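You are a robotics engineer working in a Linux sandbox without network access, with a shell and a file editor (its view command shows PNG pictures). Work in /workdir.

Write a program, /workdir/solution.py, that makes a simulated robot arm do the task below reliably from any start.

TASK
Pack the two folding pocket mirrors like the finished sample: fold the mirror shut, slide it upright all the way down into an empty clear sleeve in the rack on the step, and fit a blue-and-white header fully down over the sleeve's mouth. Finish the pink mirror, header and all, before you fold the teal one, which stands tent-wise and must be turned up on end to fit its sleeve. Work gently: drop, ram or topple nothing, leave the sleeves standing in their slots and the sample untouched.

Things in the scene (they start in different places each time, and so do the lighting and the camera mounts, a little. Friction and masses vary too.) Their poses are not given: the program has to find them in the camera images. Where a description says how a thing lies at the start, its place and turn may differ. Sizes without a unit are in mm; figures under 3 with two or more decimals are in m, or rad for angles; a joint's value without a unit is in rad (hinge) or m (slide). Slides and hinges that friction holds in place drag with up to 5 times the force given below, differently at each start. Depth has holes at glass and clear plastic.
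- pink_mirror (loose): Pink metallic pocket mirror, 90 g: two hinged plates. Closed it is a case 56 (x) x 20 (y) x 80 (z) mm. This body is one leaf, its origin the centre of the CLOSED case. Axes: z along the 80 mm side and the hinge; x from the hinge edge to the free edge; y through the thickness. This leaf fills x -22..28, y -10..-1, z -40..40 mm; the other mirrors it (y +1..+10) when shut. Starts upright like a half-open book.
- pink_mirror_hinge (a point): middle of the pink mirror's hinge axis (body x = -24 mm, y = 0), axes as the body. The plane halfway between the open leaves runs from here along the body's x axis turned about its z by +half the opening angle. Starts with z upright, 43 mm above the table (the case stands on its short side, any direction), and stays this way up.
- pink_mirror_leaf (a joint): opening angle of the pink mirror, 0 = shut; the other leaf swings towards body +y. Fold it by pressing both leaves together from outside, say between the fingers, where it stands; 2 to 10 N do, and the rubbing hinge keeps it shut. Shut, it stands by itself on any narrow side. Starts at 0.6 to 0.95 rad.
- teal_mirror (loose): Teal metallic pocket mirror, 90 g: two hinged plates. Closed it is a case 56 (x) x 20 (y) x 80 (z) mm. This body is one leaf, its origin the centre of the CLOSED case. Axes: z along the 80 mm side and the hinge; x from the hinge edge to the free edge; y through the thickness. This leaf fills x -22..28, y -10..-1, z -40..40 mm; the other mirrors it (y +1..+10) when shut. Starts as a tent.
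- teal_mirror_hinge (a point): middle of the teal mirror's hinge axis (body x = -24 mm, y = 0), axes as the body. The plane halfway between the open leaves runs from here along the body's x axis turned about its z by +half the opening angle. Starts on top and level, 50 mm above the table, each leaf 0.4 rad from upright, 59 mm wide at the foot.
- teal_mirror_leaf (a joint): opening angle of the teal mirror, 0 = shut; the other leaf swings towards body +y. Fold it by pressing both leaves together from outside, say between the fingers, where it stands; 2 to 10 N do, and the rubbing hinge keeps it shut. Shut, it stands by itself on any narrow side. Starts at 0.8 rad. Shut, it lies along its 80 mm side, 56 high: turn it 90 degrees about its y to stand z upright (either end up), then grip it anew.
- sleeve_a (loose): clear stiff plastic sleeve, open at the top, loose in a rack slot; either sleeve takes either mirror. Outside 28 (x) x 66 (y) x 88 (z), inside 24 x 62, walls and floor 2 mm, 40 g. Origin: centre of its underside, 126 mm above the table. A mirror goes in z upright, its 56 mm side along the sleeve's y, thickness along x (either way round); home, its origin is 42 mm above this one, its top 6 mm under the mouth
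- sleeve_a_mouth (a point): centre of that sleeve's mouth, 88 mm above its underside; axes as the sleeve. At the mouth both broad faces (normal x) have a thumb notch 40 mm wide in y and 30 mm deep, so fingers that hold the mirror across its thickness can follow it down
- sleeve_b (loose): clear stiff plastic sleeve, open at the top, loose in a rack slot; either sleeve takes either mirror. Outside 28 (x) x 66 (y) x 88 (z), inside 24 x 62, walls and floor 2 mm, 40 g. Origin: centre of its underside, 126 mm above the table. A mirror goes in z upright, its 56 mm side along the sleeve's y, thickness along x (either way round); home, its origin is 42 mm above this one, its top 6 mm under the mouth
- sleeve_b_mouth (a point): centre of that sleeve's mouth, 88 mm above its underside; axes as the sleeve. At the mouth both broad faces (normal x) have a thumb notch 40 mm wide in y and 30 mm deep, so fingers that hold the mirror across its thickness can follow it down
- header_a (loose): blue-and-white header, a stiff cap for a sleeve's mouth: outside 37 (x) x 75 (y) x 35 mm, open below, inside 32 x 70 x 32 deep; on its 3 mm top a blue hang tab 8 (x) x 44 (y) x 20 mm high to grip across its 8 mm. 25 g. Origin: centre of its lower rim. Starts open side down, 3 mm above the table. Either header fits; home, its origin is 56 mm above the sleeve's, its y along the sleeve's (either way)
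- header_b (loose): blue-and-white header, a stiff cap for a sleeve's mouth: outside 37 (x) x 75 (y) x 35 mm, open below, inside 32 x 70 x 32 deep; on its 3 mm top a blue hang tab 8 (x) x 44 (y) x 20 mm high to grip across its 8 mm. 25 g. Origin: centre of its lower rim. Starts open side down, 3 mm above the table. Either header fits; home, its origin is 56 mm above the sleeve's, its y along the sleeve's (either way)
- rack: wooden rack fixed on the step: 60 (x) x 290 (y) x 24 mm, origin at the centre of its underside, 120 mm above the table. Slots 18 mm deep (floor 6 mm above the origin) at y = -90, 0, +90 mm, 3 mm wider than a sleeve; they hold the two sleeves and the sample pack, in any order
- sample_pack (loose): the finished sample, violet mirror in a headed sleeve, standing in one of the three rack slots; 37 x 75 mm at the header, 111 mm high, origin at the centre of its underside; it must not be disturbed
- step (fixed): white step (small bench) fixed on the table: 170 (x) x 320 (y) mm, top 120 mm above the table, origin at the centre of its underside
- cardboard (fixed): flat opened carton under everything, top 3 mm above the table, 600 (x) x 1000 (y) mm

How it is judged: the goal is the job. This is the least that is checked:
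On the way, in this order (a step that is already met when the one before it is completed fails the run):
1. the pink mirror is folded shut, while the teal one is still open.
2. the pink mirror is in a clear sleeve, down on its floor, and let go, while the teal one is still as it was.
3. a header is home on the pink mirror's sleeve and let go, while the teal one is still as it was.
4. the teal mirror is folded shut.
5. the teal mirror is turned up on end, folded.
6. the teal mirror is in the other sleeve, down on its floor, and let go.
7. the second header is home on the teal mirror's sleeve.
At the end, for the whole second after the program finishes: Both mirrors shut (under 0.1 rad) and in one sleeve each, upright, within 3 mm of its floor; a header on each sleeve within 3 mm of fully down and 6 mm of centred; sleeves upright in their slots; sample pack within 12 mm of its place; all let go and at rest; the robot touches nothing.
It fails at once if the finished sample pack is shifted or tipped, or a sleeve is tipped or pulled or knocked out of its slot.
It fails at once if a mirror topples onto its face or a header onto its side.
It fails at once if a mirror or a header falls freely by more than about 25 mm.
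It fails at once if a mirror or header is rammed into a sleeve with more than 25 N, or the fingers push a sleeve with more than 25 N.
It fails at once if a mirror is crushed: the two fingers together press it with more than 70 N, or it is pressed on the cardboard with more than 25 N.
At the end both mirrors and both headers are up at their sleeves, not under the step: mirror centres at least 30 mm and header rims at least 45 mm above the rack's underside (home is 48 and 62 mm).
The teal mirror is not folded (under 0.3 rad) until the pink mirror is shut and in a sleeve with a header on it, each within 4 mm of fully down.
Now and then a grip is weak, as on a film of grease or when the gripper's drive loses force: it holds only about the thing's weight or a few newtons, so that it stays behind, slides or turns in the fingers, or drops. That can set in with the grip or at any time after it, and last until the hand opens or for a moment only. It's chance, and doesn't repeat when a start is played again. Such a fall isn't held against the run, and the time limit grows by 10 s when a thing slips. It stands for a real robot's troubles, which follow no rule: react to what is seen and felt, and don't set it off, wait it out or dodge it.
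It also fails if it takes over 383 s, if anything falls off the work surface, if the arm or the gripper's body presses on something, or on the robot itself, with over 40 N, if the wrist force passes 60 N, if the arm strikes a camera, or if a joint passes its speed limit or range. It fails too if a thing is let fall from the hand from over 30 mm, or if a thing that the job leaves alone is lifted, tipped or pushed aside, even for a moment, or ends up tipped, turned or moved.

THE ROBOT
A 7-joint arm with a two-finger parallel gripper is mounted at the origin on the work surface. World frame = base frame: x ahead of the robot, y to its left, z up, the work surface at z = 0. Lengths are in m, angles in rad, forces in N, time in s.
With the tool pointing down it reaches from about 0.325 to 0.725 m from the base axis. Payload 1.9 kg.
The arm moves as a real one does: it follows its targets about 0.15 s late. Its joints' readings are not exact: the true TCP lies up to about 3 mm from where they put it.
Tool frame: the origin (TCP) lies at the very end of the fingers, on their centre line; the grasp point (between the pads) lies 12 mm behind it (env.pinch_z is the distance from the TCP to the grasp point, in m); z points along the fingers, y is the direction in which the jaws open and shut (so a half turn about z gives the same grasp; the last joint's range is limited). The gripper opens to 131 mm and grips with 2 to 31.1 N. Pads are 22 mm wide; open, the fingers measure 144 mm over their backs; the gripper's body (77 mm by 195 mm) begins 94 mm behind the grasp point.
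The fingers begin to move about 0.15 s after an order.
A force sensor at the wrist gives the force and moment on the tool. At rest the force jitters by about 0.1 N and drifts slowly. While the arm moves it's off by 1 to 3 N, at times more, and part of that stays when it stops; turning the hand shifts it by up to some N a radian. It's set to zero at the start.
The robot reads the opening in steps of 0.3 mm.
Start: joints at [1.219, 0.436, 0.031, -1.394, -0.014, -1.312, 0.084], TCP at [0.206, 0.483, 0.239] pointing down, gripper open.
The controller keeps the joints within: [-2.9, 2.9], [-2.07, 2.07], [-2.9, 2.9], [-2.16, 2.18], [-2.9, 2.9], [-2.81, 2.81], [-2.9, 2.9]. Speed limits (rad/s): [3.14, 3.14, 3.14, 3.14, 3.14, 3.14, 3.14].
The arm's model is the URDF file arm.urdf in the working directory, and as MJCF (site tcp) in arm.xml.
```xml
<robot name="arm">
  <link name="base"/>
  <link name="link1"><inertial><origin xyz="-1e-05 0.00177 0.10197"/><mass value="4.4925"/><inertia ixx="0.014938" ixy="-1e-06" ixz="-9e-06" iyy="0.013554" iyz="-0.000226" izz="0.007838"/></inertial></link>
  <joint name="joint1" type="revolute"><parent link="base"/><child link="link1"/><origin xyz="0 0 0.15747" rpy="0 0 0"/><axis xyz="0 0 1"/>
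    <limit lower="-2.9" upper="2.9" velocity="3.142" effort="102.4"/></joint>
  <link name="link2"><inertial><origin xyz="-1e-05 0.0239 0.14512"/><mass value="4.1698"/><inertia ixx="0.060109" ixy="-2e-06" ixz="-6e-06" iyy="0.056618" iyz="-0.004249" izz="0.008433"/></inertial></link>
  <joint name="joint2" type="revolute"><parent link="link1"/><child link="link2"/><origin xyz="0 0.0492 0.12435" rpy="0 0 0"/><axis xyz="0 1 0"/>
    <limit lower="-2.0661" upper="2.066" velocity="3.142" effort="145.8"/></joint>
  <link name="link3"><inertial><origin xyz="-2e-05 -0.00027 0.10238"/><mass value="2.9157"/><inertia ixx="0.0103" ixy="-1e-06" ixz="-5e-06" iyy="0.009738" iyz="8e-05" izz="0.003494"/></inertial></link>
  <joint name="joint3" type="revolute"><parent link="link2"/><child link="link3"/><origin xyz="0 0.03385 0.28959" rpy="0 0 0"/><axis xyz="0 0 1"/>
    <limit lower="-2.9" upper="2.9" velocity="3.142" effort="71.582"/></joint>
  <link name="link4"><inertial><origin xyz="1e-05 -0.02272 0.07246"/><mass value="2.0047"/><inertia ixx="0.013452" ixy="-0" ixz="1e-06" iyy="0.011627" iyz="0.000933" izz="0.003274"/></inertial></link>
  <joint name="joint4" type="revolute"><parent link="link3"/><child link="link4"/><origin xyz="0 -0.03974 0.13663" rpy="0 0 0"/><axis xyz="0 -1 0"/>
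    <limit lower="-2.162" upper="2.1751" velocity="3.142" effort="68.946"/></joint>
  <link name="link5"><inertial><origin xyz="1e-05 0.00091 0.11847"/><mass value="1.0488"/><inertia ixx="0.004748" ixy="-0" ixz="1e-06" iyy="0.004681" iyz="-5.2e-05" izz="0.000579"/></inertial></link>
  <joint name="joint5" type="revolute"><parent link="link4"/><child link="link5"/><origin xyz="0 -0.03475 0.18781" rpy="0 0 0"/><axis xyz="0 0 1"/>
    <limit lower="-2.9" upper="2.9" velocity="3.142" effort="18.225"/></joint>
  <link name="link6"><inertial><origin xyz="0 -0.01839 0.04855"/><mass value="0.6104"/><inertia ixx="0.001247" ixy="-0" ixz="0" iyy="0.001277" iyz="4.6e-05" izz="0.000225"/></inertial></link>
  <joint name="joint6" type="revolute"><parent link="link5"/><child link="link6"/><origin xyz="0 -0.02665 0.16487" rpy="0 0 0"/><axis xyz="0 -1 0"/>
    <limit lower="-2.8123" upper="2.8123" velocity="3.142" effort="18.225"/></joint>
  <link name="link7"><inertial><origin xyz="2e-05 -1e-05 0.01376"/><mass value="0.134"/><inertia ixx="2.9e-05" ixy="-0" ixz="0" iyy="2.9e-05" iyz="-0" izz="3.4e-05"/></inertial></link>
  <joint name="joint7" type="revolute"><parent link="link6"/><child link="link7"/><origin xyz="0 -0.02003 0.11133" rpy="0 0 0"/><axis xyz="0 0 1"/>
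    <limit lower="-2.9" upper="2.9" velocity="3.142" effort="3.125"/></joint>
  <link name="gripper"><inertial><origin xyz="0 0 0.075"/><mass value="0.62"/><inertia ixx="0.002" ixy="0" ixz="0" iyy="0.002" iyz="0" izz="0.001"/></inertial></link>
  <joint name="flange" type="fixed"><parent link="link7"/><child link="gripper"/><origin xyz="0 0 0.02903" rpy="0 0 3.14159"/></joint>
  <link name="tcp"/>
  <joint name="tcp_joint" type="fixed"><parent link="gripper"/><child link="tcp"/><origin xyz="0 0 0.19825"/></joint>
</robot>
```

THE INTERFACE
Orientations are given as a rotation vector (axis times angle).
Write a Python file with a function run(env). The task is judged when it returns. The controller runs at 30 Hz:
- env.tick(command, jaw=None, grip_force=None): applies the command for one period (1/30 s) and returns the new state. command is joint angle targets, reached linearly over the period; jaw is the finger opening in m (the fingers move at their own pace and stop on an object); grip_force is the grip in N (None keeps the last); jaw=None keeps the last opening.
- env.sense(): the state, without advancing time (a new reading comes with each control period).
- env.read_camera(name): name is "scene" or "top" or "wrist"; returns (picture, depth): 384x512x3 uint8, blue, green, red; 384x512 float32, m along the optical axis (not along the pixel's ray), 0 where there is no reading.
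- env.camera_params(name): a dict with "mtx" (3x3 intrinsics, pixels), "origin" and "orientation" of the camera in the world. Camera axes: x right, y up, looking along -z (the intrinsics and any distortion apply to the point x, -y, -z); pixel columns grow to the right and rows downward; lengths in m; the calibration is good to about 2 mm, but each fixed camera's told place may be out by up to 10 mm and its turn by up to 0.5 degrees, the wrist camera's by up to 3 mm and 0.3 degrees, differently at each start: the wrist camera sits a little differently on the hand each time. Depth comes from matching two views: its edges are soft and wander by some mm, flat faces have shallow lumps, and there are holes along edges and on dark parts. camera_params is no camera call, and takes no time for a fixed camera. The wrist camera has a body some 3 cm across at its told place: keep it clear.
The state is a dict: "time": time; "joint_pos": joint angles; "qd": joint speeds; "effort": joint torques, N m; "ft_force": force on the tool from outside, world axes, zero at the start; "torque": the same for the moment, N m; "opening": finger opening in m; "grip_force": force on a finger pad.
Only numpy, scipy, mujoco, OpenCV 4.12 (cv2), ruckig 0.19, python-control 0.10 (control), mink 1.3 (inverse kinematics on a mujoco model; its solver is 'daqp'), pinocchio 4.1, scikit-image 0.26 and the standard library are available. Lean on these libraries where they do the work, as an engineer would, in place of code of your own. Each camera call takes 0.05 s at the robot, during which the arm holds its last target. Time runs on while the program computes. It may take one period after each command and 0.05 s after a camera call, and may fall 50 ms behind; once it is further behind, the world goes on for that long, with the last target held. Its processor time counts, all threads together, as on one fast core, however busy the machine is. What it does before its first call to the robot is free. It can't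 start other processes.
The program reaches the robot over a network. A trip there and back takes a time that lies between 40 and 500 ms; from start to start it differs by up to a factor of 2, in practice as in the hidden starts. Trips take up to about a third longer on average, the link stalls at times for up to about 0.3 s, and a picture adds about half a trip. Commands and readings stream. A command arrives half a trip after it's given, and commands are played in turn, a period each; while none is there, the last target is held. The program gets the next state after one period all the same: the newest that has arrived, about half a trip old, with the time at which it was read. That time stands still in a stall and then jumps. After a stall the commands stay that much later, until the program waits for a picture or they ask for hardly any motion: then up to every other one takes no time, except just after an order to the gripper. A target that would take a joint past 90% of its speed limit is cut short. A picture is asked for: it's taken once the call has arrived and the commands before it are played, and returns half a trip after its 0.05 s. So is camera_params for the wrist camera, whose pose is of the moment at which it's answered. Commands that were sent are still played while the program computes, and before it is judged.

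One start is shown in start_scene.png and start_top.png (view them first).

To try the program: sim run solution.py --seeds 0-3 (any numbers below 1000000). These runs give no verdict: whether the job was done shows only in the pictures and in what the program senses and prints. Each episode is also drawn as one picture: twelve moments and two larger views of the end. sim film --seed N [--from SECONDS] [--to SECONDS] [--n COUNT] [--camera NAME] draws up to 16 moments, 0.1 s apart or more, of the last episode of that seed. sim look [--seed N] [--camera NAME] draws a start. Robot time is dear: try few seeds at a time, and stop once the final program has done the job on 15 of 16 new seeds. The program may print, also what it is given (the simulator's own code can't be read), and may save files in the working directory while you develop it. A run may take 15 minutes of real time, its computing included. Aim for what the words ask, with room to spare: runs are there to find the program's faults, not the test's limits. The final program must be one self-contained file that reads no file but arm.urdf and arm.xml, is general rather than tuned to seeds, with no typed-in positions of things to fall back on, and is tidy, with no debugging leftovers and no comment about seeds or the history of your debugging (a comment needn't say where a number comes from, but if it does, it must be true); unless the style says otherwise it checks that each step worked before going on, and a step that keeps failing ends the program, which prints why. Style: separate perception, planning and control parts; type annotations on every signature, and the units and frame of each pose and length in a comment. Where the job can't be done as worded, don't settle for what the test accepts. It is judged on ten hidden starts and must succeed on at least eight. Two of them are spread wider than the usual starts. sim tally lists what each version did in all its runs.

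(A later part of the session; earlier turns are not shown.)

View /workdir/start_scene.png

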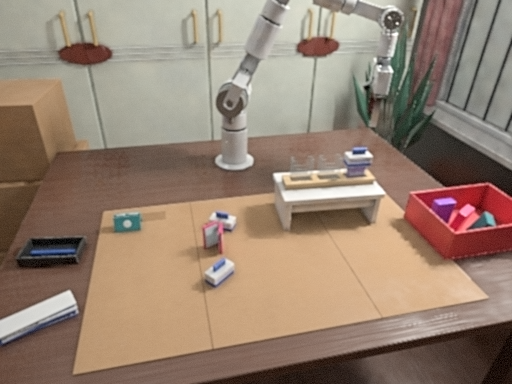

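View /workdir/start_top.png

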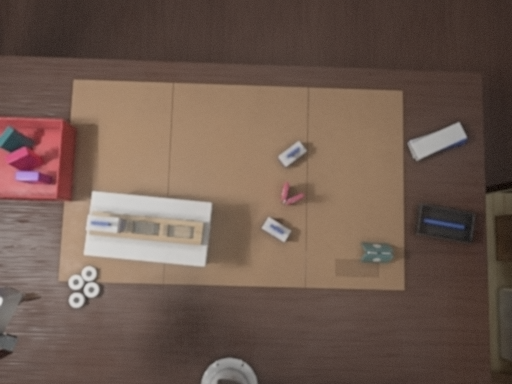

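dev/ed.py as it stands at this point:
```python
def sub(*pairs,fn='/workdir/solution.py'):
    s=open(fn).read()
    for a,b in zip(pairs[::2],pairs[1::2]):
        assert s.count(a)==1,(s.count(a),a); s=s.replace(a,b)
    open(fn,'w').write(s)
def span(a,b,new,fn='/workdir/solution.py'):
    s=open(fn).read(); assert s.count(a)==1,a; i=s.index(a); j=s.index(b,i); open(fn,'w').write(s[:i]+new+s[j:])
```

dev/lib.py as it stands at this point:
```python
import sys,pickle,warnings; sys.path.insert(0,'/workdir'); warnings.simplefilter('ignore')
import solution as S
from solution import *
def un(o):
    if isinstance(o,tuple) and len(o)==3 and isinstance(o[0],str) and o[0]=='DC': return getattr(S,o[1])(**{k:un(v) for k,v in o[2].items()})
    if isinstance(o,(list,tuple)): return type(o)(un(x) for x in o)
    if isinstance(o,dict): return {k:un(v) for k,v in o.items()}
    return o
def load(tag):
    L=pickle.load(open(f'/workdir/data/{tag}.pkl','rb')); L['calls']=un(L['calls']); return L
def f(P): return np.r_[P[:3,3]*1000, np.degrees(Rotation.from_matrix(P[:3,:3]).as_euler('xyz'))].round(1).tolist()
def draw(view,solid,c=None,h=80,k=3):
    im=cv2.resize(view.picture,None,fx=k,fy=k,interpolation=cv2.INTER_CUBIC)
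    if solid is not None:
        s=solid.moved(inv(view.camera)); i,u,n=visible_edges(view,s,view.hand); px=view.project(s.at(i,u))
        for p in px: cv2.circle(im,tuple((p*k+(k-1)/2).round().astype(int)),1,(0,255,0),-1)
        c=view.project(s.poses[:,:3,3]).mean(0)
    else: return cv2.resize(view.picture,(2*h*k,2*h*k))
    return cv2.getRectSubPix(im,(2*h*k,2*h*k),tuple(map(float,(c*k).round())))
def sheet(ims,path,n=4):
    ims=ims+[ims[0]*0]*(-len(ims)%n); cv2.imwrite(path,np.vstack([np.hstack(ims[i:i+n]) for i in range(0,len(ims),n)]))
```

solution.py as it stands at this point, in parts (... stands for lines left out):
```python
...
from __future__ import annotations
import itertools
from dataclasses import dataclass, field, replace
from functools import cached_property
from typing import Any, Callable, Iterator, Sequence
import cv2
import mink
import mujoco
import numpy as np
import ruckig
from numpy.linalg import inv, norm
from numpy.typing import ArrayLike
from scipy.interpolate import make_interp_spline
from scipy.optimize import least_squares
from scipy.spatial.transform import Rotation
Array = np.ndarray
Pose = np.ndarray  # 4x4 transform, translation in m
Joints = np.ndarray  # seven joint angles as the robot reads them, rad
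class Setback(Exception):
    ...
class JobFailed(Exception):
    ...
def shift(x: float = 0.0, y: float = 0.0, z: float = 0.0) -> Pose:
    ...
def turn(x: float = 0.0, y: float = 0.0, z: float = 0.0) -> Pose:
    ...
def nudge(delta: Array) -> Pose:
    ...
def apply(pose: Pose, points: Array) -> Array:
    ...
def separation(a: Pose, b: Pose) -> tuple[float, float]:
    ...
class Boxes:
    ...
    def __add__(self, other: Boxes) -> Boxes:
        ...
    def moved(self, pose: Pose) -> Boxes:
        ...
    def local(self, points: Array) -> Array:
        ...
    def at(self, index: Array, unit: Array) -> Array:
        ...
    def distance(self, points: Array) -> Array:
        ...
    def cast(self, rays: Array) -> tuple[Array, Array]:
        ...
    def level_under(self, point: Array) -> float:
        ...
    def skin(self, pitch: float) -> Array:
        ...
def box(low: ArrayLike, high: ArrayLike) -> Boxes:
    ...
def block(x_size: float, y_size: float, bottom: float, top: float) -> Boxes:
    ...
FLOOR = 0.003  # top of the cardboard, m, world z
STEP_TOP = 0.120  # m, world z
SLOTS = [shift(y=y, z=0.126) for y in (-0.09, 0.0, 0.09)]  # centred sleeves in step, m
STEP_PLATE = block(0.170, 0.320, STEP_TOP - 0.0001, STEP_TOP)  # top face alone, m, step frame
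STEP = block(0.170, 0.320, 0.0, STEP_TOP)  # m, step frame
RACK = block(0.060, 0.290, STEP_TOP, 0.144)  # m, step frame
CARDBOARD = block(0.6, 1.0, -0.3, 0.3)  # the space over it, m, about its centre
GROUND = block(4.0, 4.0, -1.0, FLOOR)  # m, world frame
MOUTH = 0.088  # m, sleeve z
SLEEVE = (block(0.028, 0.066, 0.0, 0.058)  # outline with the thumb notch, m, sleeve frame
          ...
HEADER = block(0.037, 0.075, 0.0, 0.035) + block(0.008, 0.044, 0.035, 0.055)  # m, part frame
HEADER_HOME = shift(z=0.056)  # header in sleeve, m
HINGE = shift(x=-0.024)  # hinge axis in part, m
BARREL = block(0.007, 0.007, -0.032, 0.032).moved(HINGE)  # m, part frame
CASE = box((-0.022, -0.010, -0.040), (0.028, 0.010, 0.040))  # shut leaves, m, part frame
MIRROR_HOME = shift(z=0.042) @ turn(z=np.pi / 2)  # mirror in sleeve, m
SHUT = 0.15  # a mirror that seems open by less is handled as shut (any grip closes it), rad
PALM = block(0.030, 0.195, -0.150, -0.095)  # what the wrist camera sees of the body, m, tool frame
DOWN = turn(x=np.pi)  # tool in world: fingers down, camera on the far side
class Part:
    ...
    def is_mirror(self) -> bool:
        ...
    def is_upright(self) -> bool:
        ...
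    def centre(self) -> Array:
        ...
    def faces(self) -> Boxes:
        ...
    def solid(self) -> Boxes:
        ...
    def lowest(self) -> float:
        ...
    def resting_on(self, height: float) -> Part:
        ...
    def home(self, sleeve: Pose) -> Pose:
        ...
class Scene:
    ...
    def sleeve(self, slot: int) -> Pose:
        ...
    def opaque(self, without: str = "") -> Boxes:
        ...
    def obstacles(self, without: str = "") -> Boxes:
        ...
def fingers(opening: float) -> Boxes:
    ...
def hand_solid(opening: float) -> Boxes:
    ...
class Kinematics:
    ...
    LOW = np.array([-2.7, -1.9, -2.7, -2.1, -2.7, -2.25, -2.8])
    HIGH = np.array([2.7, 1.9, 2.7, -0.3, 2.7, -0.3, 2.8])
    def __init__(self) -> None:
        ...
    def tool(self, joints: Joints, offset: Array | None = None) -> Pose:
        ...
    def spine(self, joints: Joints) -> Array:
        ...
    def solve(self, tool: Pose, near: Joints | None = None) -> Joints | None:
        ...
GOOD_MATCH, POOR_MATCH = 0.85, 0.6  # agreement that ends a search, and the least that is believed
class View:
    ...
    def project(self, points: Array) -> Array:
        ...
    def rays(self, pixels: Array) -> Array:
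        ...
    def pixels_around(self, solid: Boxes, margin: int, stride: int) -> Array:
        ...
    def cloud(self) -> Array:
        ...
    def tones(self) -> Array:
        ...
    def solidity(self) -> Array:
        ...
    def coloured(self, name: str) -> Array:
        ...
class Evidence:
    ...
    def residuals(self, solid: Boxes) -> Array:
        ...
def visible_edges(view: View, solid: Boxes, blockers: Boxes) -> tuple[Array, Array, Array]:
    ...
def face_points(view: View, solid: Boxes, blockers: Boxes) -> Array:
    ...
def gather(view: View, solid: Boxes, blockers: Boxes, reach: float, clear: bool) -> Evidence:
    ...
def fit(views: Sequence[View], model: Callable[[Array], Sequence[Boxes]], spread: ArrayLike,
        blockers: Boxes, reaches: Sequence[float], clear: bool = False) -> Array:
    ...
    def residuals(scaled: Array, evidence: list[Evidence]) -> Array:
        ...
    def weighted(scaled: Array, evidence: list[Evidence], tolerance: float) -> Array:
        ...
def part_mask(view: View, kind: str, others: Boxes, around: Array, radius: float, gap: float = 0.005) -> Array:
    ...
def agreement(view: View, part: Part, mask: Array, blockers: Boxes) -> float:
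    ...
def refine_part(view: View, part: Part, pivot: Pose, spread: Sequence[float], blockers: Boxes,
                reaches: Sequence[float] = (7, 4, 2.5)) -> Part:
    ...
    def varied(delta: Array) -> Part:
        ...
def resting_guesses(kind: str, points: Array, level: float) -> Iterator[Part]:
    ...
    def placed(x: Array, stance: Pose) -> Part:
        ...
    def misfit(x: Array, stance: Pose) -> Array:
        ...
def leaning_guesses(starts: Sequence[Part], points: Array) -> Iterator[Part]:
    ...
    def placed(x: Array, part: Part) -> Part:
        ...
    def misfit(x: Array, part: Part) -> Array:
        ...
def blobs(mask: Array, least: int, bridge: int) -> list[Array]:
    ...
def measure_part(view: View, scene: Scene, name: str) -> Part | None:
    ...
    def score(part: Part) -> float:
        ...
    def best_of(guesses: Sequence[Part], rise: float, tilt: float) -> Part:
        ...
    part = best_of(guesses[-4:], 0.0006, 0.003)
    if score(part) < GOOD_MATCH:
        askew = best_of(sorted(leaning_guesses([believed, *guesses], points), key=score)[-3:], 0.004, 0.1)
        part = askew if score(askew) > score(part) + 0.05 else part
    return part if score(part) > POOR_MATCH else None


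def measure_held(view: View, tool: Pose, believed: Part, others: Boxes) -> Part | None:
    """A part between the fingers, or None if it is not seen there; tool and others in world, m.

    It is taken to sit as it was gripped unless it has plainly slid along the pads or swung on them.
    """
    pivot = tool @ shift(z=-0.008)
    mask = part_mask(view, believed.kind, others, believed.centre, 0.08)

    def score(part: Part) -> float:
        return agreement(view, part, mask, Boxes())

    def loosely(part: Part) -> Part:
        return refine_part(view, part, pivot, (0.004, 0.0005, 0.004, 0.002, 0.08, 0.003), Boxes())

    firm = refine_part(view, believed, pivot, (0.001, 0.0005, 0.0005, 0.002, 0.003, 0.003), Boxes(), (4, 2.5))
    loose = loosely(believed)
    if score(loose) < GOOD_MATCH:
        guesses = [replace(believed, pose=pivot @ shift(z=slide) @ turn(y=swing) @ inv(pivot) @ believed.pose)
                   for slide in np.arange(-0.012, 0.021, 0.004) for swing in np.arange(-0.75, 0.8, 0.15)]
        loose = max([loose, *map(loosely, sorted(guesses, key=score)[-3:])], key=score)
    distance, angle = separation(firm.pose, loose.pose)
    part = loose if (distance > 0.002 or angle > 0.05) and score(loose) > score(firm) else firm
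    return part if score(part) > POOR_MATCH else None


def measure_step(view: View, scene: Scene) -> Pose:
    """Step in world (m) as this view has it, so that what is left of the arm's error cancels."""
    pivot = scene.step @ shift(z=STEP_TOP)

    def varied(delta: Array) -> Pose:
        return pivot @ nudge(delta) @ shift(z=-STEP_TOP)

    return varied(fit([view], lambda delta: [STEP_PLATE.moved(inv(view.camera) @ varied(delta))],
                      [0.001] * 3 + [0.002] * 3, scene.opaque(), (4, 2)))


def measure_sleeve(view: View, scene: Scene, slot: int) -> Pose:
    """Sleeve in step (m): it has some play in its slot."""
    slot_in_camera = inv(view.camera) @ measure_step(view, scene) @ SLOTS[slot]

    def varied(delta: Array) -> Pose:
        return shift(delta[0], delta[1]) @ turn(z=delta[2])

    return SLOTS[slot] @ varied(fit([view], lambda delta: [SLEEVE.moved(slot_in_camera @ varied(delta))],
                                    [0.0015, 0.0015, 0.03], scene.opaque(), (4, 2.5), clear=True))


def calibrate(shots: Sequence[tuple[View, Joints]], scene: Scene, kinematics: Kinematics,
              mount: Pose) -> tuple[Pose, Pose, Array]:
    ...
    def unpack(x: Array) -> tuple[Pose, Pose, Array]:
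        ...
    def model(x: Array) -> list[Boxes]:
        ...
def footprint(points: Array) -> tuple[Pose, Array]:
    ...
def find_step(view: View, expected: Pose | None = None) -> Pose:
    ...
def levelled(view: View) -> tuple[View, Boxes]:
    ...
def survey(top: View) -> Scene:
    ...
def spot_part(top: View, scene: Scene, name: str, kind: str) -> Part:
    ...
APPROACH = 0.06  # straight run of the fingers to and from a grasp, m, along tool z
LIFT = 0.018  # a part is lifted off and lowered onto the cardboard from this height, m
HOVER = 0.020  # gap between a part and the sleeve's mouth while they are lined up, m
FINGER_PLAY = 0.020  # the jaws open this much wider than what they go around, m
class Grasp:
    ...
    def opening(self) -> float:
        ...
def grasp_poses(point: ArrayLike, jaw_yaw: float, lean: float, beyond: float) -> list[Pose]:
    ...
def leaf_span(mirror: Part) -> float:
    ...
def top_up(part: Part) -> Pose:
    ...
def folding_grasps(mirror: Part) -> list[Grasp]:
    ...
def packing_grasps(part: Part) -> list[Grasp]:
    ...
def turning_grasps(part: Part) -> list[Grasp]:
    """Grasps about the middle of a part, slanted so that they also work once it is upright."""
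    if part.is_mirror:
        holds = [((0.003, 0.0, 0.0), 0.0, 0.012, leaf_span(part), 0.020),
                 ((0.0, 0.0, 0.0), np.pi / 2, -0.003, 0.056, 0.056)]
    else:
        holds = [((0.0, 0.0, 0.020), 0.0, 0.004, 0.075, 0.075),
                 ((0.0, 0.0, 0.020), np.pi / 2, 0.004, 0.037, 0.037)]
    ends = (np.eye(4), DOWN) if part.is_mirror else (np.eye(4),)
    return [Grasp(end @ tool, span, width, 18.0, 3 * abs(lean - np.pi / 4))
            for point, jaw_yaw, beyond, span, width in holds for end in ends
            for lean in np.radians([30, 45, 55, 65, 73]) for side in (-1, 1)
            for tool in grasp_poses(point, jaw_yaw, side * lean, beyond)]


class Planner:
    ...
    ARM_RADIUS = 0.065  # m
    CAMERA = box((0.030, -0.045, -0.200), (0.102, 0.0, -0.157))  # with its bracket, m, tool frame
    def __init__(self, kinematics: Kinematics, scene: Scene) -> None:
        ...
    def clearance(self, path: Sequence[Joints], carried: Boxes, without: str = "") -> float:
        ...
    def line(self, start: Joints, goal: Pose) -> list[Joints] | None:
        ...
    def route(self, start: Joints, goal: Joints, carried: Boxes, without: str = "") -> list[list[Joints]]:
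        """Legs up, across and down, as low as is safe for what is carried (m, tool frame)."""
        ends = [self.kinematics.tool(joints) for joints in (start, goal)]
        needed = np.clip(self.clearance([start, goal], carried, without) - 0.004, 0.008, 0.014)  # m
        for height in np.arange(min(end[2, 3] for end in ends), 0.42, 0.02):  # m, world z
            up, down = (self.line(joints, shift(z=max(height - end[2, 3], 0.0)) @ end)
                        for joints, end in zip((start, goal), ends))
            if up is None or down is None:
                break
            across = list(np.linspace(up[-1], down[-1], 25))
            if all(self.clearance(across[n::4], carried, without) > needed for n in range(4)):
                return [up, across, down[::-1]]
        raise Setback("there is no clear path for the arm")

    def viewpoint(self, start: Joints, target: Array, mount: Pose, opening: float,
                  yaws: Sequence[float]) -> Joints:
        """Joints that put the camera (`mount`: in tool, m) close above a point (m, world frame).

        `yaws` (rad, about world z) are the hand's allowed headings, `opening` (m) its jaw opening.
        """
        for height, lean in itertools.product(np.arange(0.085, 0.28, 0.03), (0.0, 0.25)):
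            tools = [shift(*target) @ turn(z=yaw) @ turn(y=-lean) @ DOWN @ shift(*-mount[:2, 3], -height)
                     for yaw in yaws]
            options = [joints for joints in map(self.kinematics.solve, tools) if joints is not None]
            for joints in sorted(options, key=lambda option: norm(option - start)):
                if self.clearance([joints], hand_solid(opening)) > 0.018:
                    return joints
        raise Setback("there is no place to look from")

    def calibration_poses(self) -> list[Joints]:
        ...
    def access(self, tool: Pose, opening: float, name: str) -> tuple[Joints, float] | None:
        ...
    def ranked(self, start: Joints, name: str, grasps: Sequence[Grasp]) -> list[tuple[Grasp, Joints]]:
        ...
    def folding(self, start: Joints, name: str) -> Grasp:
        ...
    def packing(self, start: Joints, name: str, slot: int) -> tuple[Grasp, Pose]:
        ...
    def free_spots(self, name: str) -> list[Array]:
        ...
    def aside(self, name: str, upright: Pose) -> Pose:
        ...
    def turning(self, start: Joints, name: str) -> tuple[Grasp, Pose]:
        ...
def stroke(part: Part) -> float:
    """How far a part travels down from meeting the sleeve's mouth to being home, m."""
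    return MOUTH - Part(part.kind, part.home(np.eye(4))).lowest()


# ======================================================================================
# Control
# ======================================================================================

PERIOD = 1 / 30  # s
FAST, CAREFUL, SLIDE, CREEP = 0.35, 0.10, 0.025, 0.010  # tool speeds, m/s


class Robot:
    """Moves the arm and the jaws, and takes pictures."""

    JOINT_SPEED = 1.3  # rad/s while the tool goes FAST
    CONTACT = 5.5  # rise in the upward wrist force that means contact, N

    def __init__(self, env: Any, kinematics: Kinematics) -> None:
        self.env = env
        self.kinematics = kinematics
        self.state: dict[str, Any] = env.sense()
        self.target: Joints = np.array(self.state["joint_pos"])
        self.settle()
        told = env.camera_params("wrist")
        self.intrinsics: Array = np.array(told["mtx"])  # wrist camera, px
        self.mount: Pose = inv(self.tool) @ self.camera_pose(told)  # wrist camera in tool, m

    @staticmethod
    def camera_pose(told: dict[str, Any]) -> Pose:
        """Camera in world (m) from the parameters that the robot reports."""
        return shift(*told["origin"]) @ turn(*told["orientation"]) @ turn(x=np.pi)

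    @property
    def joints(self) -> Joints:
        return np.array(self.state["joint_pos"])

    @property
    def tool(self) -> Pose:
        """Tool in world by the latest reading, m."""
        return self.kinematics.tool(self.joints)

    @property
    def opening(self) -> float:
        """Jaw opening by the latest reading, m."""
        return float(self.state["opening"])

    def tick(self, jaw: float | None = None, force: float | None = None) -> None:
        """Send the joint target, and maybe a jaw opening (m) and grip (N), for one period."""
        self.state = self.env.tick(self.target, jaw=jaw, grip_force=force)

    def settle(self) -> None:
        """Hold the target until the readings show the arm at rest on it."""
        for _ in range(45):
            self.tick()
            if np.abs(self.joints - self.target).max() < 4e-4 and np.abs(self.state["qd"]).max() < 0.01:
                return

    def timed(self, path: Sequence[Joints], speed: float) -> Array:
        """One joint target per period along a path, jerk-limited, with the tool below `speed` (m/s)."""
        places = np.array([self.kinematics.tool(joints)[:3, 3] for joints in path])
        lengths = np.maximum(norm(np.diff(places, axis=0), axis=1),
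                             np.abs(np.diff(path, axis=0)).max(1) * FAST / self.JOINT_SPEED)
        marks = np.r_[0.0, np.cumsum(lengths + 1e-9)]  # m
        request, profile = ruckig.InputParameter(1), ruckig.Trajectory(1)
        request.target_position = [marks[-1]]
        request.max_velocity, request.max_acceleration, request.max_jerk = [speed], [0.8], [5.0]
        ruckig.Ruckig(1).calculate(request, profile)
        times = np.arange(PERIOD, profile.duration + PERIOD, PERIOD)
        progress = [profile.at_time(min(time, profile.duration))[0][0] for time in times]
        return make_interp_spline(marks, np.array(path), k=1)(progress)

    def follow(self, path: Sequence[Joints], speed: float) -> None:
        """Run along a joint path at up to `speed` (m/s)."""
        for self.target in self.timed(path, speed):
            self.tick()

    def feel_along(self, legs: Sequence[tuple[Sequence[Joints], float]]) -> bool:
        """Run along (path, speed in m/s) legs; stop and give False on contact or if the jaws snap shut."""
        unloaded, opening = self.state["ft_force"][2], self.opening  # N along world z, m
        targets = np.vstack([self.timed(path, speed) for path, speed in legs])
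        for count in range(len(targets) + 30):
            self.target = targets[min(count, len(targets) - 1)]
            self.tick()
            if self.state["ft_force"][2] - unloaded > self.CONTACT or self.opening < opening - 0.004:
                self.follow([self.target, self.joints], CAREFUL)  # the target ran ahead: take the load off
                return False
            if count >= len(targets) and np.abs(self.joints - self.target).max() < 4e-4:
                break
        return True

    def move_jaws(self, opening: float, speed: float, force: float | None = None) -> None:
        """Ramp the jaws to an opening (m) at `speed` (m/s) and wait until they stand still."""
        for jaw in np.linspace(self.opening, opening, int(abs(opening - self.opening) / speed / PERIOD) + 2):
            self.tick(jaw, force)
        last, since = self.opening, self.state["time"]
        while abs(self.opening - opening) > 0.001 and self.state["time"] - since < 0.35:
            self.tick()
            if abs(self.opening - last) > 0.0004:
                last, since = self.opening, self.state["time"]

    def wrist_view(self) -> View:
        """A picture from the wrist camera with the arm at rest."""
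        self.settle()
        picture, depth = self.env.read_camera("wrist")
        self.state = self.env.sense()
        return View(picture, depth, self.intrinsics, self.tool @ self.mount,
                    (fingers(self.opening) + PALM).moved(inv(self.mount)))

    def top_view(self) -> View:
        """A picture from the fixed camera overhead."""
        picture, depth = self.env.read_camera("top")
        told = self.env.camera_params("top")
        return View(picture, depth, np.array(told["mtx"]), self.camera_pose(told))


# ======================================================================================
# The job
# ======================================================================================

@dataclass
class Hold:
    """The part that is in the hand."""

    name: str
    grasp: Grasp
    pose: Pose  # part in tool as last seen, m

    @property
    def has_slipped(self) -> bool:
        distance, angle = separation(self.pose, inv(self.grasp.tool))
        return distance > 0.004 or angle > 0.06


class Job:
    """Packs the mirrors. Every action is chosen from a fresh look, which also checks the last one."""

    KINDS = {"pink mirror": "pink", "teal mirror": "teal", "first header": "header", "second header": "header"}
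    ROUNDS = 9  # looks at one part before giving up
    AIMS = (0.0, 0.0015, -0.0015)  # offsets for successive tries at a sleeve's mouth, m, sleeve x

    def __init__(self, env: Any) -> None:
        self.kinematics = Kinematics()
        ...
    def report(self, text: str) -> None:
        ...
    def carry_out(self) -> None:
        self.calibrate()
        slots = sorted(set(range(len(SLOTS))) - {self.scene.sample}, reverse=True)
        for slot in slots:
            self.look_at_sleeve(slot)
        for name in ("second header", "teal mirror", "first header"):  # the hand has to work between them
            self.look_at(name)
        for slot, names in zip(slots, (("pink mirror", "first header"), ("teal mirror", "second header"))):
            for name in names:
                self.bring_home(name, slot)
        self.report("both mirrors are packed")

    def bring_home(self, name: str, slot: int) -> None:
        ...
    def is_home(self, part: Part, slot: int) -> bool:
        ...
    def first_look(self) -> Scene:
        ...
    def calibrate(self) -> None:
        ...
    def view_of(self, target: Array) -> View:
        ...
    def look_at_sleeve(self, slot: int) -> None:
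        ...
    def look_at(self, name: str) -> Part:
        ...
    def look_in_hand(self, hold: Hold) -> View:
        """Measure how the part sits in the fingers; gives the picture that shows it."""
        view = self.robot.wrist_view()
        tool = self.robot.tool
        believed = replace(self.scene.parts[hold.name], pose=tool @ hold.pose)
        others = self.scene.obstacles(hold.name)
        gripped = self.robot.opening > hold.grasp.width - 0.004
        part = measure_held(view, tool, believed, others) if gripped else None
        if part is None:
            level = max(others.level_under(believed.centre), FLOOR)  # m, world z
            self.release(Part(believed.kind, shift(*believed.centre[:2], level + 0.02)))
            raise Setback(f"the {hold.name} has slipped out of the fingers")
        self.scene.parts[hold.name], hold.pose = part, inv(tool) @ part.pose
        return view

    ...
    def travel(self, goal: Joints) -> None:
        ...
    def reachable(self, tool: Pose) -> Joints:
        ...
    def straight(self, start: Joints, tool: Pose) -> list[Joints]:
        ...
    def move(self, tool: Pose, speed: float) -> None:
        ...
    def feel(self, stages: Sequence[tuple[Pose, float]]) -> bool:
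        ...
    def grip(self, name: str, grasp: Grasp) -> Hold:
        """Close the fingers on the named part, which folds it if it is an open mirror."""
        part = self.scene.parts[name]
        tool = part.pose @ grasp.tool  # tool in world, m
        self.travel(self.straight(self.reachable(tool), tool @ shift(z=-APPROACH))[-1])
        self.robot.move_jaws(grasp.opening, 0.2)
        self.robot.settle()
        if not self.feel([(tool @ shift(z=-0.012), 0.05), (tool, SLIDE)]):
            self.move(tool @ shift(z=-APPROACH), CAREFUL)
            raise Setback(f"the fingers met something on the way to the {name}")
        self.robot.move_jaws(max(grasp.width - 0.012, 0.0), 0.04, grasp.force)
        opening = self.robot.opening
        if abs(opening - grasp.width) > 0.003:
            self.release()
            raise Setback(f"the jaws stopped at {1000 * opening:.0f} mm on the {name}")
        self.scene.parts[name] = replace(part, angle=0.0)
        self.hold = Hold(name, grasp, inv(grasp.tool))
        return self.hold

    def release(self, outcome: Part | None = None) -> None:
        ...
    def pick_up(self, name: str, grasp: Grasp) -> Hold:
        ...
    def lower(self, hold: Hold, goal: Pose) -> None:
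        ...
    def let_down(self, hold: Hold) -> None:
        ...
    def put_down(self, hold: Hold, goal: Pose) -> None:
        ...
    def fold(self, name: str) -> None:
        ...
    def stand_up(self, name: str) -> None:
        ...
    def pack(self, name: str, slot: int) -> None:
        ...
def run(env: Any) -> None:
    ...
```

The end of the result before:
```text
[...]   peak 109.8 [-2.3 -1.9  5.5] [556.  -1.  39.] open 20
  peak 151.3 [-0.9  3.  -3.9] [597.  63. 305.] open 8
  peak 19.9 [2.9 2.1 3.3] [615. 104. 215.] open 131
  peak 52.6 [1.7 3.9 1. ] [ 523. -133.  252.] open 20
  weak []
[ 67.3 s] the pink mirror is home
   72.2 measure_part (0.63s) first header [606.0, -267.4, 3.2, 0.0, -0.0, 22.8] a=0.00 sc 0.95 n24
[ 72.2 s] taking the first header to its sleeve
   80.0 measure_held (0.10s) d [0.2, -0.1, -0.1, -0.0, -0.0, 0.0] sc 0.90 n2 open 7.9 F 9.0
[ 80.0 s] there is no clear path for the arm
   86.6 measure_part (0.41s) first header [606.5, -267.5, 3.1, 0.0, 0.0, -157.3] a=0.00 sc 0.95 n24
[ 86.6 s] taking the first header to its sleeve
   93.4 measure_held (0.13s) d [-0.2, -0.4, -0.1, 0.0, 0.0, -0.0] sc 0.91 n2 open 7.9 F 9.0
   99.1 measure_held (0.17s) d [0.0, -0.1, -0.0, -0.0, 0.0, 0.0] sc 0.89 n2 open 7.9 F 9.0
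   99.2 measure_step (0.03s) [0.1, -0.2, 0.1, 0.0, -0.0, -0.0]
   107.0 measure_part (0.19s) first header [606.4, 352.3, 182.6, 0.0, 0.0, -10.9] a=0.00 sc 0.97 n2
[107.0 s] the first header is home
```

```bash
cd /workdir/dev; python3 - <<'E'
from ed import *
sub('''        self.travel(self.straight(self.reachable(tool), tool @''','''        self.robot.move_jaws(min(grasp.opening, self.robot.opening), 0.2)
        self.travel(self.straight(self.reachable(tool), tool @''',
'''        holds = [((0.003, 0.0, 0.0), 0.0''','''        rise = 0.052 * (1 - np.cos(part.angle / 2))  # a tent grows as it shuts, m
        holds = [((0.002 - rise, 0.0, 0.0), 0.0''')
span('        needed = np.clip','    def viewpoint','''        room = self.clearance([start, goal], carried, without)  # m
        needed = np.clip(room - 0.004, 0.008, 0.014)  # m
        if self.clearance([goal], carried, without) < 0:
            raise Setback("there is no room for the hand")
        for height in np.arange(min(end[2, 3] for end in ends), 0.42, 0.01):  # m, world z
            tops = [shift(z=max(height - end[2, 3], 0.0)) @ end for end in ends]
            first, last = map(self.kinematics.solve, tops, (start, goal))
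            if first is None or last is None:
                break
            across = list(np.linspace(first, last, 36))
            if all(self.clearance(across[n::6], carried, without) > needed for n in (3, 0, 5, 2, 4, 1)):
                up, down = map(self.line, (start, goal), tops)
                if up is not None and down is not None:
                    return [up, across, down[::-1]]
        raise Setback("there is no clear path for the arm")

''')
E
cat > mc.py <<'E'
from lib import *
import time,multiprocessing as mp
class Env:
    def __init__(s): s.q=np.array([1.219,.445,.032,-1.4,-.012,-1.312,.084]); s.t=0; s.o=.131; s.stop=0; s.job=None; s.min=(9,0); s.n=0; s.name=''; s.v=0
    def sense(s): return dict(time=s.t,joint_pos=s.q,qd=np.zeros(7),ft_force=np.zeros(3),opening=s.o,grip_force=20)
    def tick(s,q,jaw=None,grip_force=None):
        s.v=max(s.v,abs(q-s.q).max()*30); s.q=np.array(q); s.t+=1/30; s.n+=1
        if jaw is not None: s.o=max(jaw,s.stop) if grip_force else jaw
        j=s.job
        if j and s.n%4==0:
            c=j.planner.clearance([s.q],hand_solid(s.o),s.name); s.min=min(s.min,(round(c*1000,1),round(s.t)))
        return s.sense()
    def camera_params(s,n):
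        M=shift(.0804,-.0237,-.1775); M[:3,:3]=Rotation.from_matrix([[0,.9635,.2677],[1,0,0],[0,.2677,-.9635]]).as_matrix(); C=Kinematics().tool(s.q)@M
        return dict(mtx=np.eye(3),origin=C[:3,3],orientation=Rotation.from_matrix(C[:3,:3]).as_rotvec())
    def read_camera(s,n): s.t+=.8; return None,None
def one(seed):
    r=np.random.default_rng(seed); U=r.uniform; topple=len(sys.argv)>3
    while 1:
        step=shift(U(.43,.65),U(.15,.30))@turn(z=U(-.3,.3)); sm=int(r.integers(3))
        if all(norm((step@SLOTS[i])[:2,3])<.725 for i in range(3)): break
    sc=Scene(step,CARDBOARD.moved(shift(.58)),block(.26,.2,0,.1).moved(shift(.63,.6))+block(.07,.17,0,.045).moved(shift(.72,-.6)),sm,list(SLOTS))
    for n,k in Job.KINDS.items():
        while 1:
            p=np.array([U(.34,.70),U(-.42,.08),.03])
            if .35<norm(p[:2])<.71 and STEP.moved(step).distance(p[None])[0]>(.085 if k=='teal' else .06) and all(norm(p[:2]-o.pose[:2,3])>.095 for o in sc.parts.values()): break
        st=turn(y=np.pi/2) if k=='teal' else np.eye(4); a=dict(pink=U(.6,.95),teal=.8,header=0.)[k]
        if topple: st=turn(y=np.pi/2) if n=='first header' else turn(x=np.pi/2); a=0.
        sc.parts[n]=Part(k,shift(*p)@turn(z=U(-3.2,3.2))@st,a,True).resting_on(FLOOR)
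    S.measure_part=lambda v,s,n:s.parts[n]; S.measure_held=lambda v,t,b,o:b.resting_on(max(FLOOR,b.lowest())); S.measure_step=lambda v,s:s.step; S.measure_sleeve=lambda v,s,i:SLOTS[i]
    ns=[]; S.calibrate=lambda sh,s,k,m:(ns.append(len(sh)),(s.step,m,np.zeros(7)))[1]
    e=Env(); out=[]; cs=[]
    class J(Job):
        def first_look(s): return sc
        def report(s,t):
            if not any(w in t for w in('folding','taking','standing','is home','are packed')): out.append(t)
        def grip(s,n,g): e.stop=g.width; e.name=n; cs.append(round(float(g.cost),1)); return super().grip(n,g)
    j=J(e); e.job=j
    try: j.carry_out()
    except (JobFailed,Setback) as x: out.append('FAIL '+str(x)+str({n:(f(p.pose)[:2],round(STEP.moved(step).distance(p.centre[None])[0]*1000)) for n,p in sc.parts.items() if n in str(x)})+str(f(step))+str(sm))
    return seed,round(e.t),ns,e.min,round(e.v,1),cs,list(dict.fromkeys(out))
if __name__=='__main__':
    with mp.Pool(4) as p:
        for o in p.imap(one,range(int(sys.argv[1]),int(sys.argv[2]))):
            if o[-1] or o[3][0]<3.5 or o[2][0]<4: print(*o,flush=True)
E
cat > noise.py <<'E'
from lib import *
ims=[]
for tag in sys.argv[1:]:
    L=load(tag); K=Kinematics(); st=[s for *_,s in L['ticks']]; F=np.array([s['ft_force'] for s in st]); t=np.array([s['time'] for s in st])
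    C=L['calls']
    for a,b in zip(C,C[1:]):
        if a[0]=='measure_held' and b[0]=='measure_step':
            k=(t>b[1])&(t<b[1]+6.3); im=np.full((200,400,3),255,'u1')
            for y in (0,5): cv2.line(im,(0,130-y*20),(400,130-y*20),(200,200,200))
            for i,c in enumerate([(0,0,255),(0,160,0),(255,0,0)]): cv2.polylines(im,[np.c_[(t[k]-b[1])*60,130-20*(F[k,i]-F[k,i][0])].astype('i4')],False,c)
            ims.append(im)
sheet(ims,'/workdir/pics/noise.png')
E
cd ..; python3 dev/noise.py 14495 62765 89766 57254 20640; export OMP_NUM_THREADS=1 OPENBLAS_NUM_THREADS=1; time python3 dev/mc.py 0 100
```

View /workdir/pics/noise.png

```text
2 146 [5] (5.0, 50) 1.3 [0.0, 0.0, 0.0, 0.0, 0.0, 0.0, 0.0, 0.0, 0.0, 0.0, 0.0] ['there is no clear path for the arm', "FAIL the first header could not be packed: there is no clear path for the arm{'first header': ([688.3, -78.5], 158)}[487.6, 194.8, 0.0, 0.0, 0.0, 10.8]1"]
4 41 [5] (9, 0) 1.3 [0.0] ['no grasp takes the pink mirror to its sleeve', "FAIL the pink mirror could not be packed: no grasp takes the pink mirror to its sleeve{'pink mirror': ([558.6, -231.8], 284)}[637.5, 226.7, 0.0, 0.0, 0.0, 16.4]2"]
10 136 [5] (3.1, 54) 1.3 [0.0, 2.0, 0.0, 0.0, 0.0, 0.0] []
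14 148 [5] (4.7, 52) 1.3 [0.0, 1.0, 0.0, 0.0, 0.0, 0.0, 0.0, 0.0, 0.0, 0.0, 0.0] ['there is no clear path for the arm', "FAIL the first header could not be packed: there is no clear path for the arm{'first header': ([580.6, -404.6], 441)}[612.8, 204.1, 0.0, 0.0, 0.0, 7.0]1"]
16 157 [5] (5.0, 57) 1.3 [0.0, 0.0, 0.0, 0.0, 0.0, 0.0, 0.0, 0.0, 0.0, 0.0, 0.0] ['there is no clear path for the arm', "FAIL the first header could not be packed: there is no clear path for the arm{'first header': ([685.1, 72.5], 76)}[554.7, 214.6, 0.0, 0.0, 0.0, -14.0]1"]
31 114 [5] (9, 0) 1.3 [0.0, 1.0, 1.0, 1.0, 1.0, 1.0, 1.0, 1.0, 1.0] ['there is no clear path for the arm', "FAIL the pink mirror could not be packed: there is no clear path for the arm{'pink mirror': ([583.9, -400.2], 393)}[628.7, 160.2, 0.0, 0.0, 0.0, 5.9]0"]
33 210 [5] (5.0, 51) 1.3 [0.0, 0.0, 0.0, 0.0, 0.0, 0.0, 0.0, 0.0, 0.0, 0.0, 0.0, 0.0, 0.0, 0.0] ['there is no clear path for the arm', "FAIL the second header could not be packed: there is no clear path for the arm{'second header': ([675.6, -218.2], 316)}[527.6, 235.3, 0.0, 0.0, 0.0, 14.0]0"]
39 207 [5] (5.0, 53) 1.3 [0.0, 0.0, 0.0, 0.0, 0.0, 0.0, 0.0, 0.0, 0.0, 0.0, 0.0, 0.0, 0.0, 0.0] ['there is no clear path for the arm', "FAIL the second header could not be packed: there is no clear path for the arm{'second header': ([647.2, -281.3], 343)}[540.4, 230.9, 0.0, 0.0, 0.0, -12.5]0"]
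44 84 [5] (5.0, 51) 1.3 [0.0, 0.0, 0.0] ['no grasp stands the teal mirror up', "FAIL the teal mirror could not be packed: no grasp stands the teal mirror up{'teal mirror': ([678.3, 43.4], 144)}[457.0, 188.7, 0.0, 0.0, 0.0, -3.2]0"]
50 141 [5] (3.1, 53) 1.3 [0.0, 2.0, 1.0, 1.0, 0.0, 0.0] []
51 207 [5] (3.1, 51) 1.3 [0.0, 2.0, 2.0, 0.0, 0.0, 0.0, 0.0, 0.0, 0.0, 0.0, 0.0, 0.0, 0.0, 0.0] ['there is no clear path for the arm', "FAIL the second header could not be packed: there is no clear path for the arm{'second header': ([679.6, -129.9], 156)}[637.3, 196.1, 0.0, 0.0, 0.0, -8.4]0"]
67 143 [5] (5.0, 50) 1.3 [0.0, 0.0, 0.0, 0.0, 0.0, 0.0, 0.0, 0.0, 0.0, 0.0, 0.0] ['there is no clear path for the arm', "FAIL the first header could not be packed: there is no clear path for the arm{'first header': ([688.6, -60.6], 107)}[521.2, 169.0, 0.0, 0.0, 0.0, 0.5]1"]
69 145 [5] (5.0, 51) 1.3 [0.1, 0.0, 0.0, 0.0, 0.0, 0.0, 0.0, 0.0, 0.0, 0.0, 0.0] ['there is no clear path for the arm', "FAIL the first header could not be packed: there is no clear path for the arm{'first header': ([686.4, -59.2], 149)}[557.7, 229.0, 0.0, 0.0, 0.0, 12.5]1"]
72 113 [5] (9, 0) 1.3 [0.0, 1.0, 1.0, 1.0, 1.0, 1.0, 1.0, 1.0, 1.0] ['there is no clear path for the arm', "FAIL the pink mirror could not be packed: there is no clear path for the arm{'pink mirror': ([597.6, -264.8], 253)}[614.3, 151.0, 0.0, 0.0, 0.0, -9.2]0"]
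74 86 [5] (5.0, 52) 1.3 [0.0, 0.0, 0.0] ['no grasp stands the teal mirror up', "FAIL the teal mirror could not be packed: no grasp stands the teal mirror up{'teal mirror': ([688.8, -31.0], 104)}[626.8, 228.1, 0.0, 0.0, 0.0, 6.1]2"]
79 206 [5] (5.0, 52) 1.3 [0.0, 0.0, 0.0, 0.0, 0.0, 0.0, 0.0, 0.0, 0.0, 0.0, 0.0, 0.0, 0.0, 0.0] ['there is no clear path for the arm', "FAIL the second header could not be packed: there is no clear path for the arm{'second header': ([676.5, -132.8], 135)}[632.3, 160.7, 0.0, 0.0, 0.0, 14.5]0"]
89 210 [5] (5.0, 52) 1.3 [0.0, 0.0, 0.0, 0.5, 0.5, 0.5, 0.5, 0.5, 0.5, 0.5, 0.5, 0.5] ['there is no clear path for the arm', "FAIL the teal mirror could not be packed: there is no clear path for the arm{'teal mirror': ([446.5, -331.3], 429)}[556.7, 265.5, 0.0, 0.0, 0.0, 7.9]0"]
93 41 [5] (9, 0) 1.3 [0.0] ['no grasp takes the pink mirror to its sleeve', "FAIL the pink mirror could not be packed: no grasp takes the pink mirror to its sleeve{'pink mirror': ([578.7, -391.6], 465)}[646.8, 231.5, 0.0, 0.0, 0.0, -1.4]0"]
96 123 [5] (5.0, 50) 1.3 [0.0, 0.0, 0.0, 0.0, 0.0] ['no grasp takes the second header to its sleeve', "FAIL the second header could not be packed: no grasp takes the second header to its sleeve{'second header': ([353.5, 49.4], 164)}[590.4, 260.1, 0.0, 0.0, 0.0, 1.7]2"]

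real	5m46.498s
user	22m18.139s
sys	0m0.490s
```

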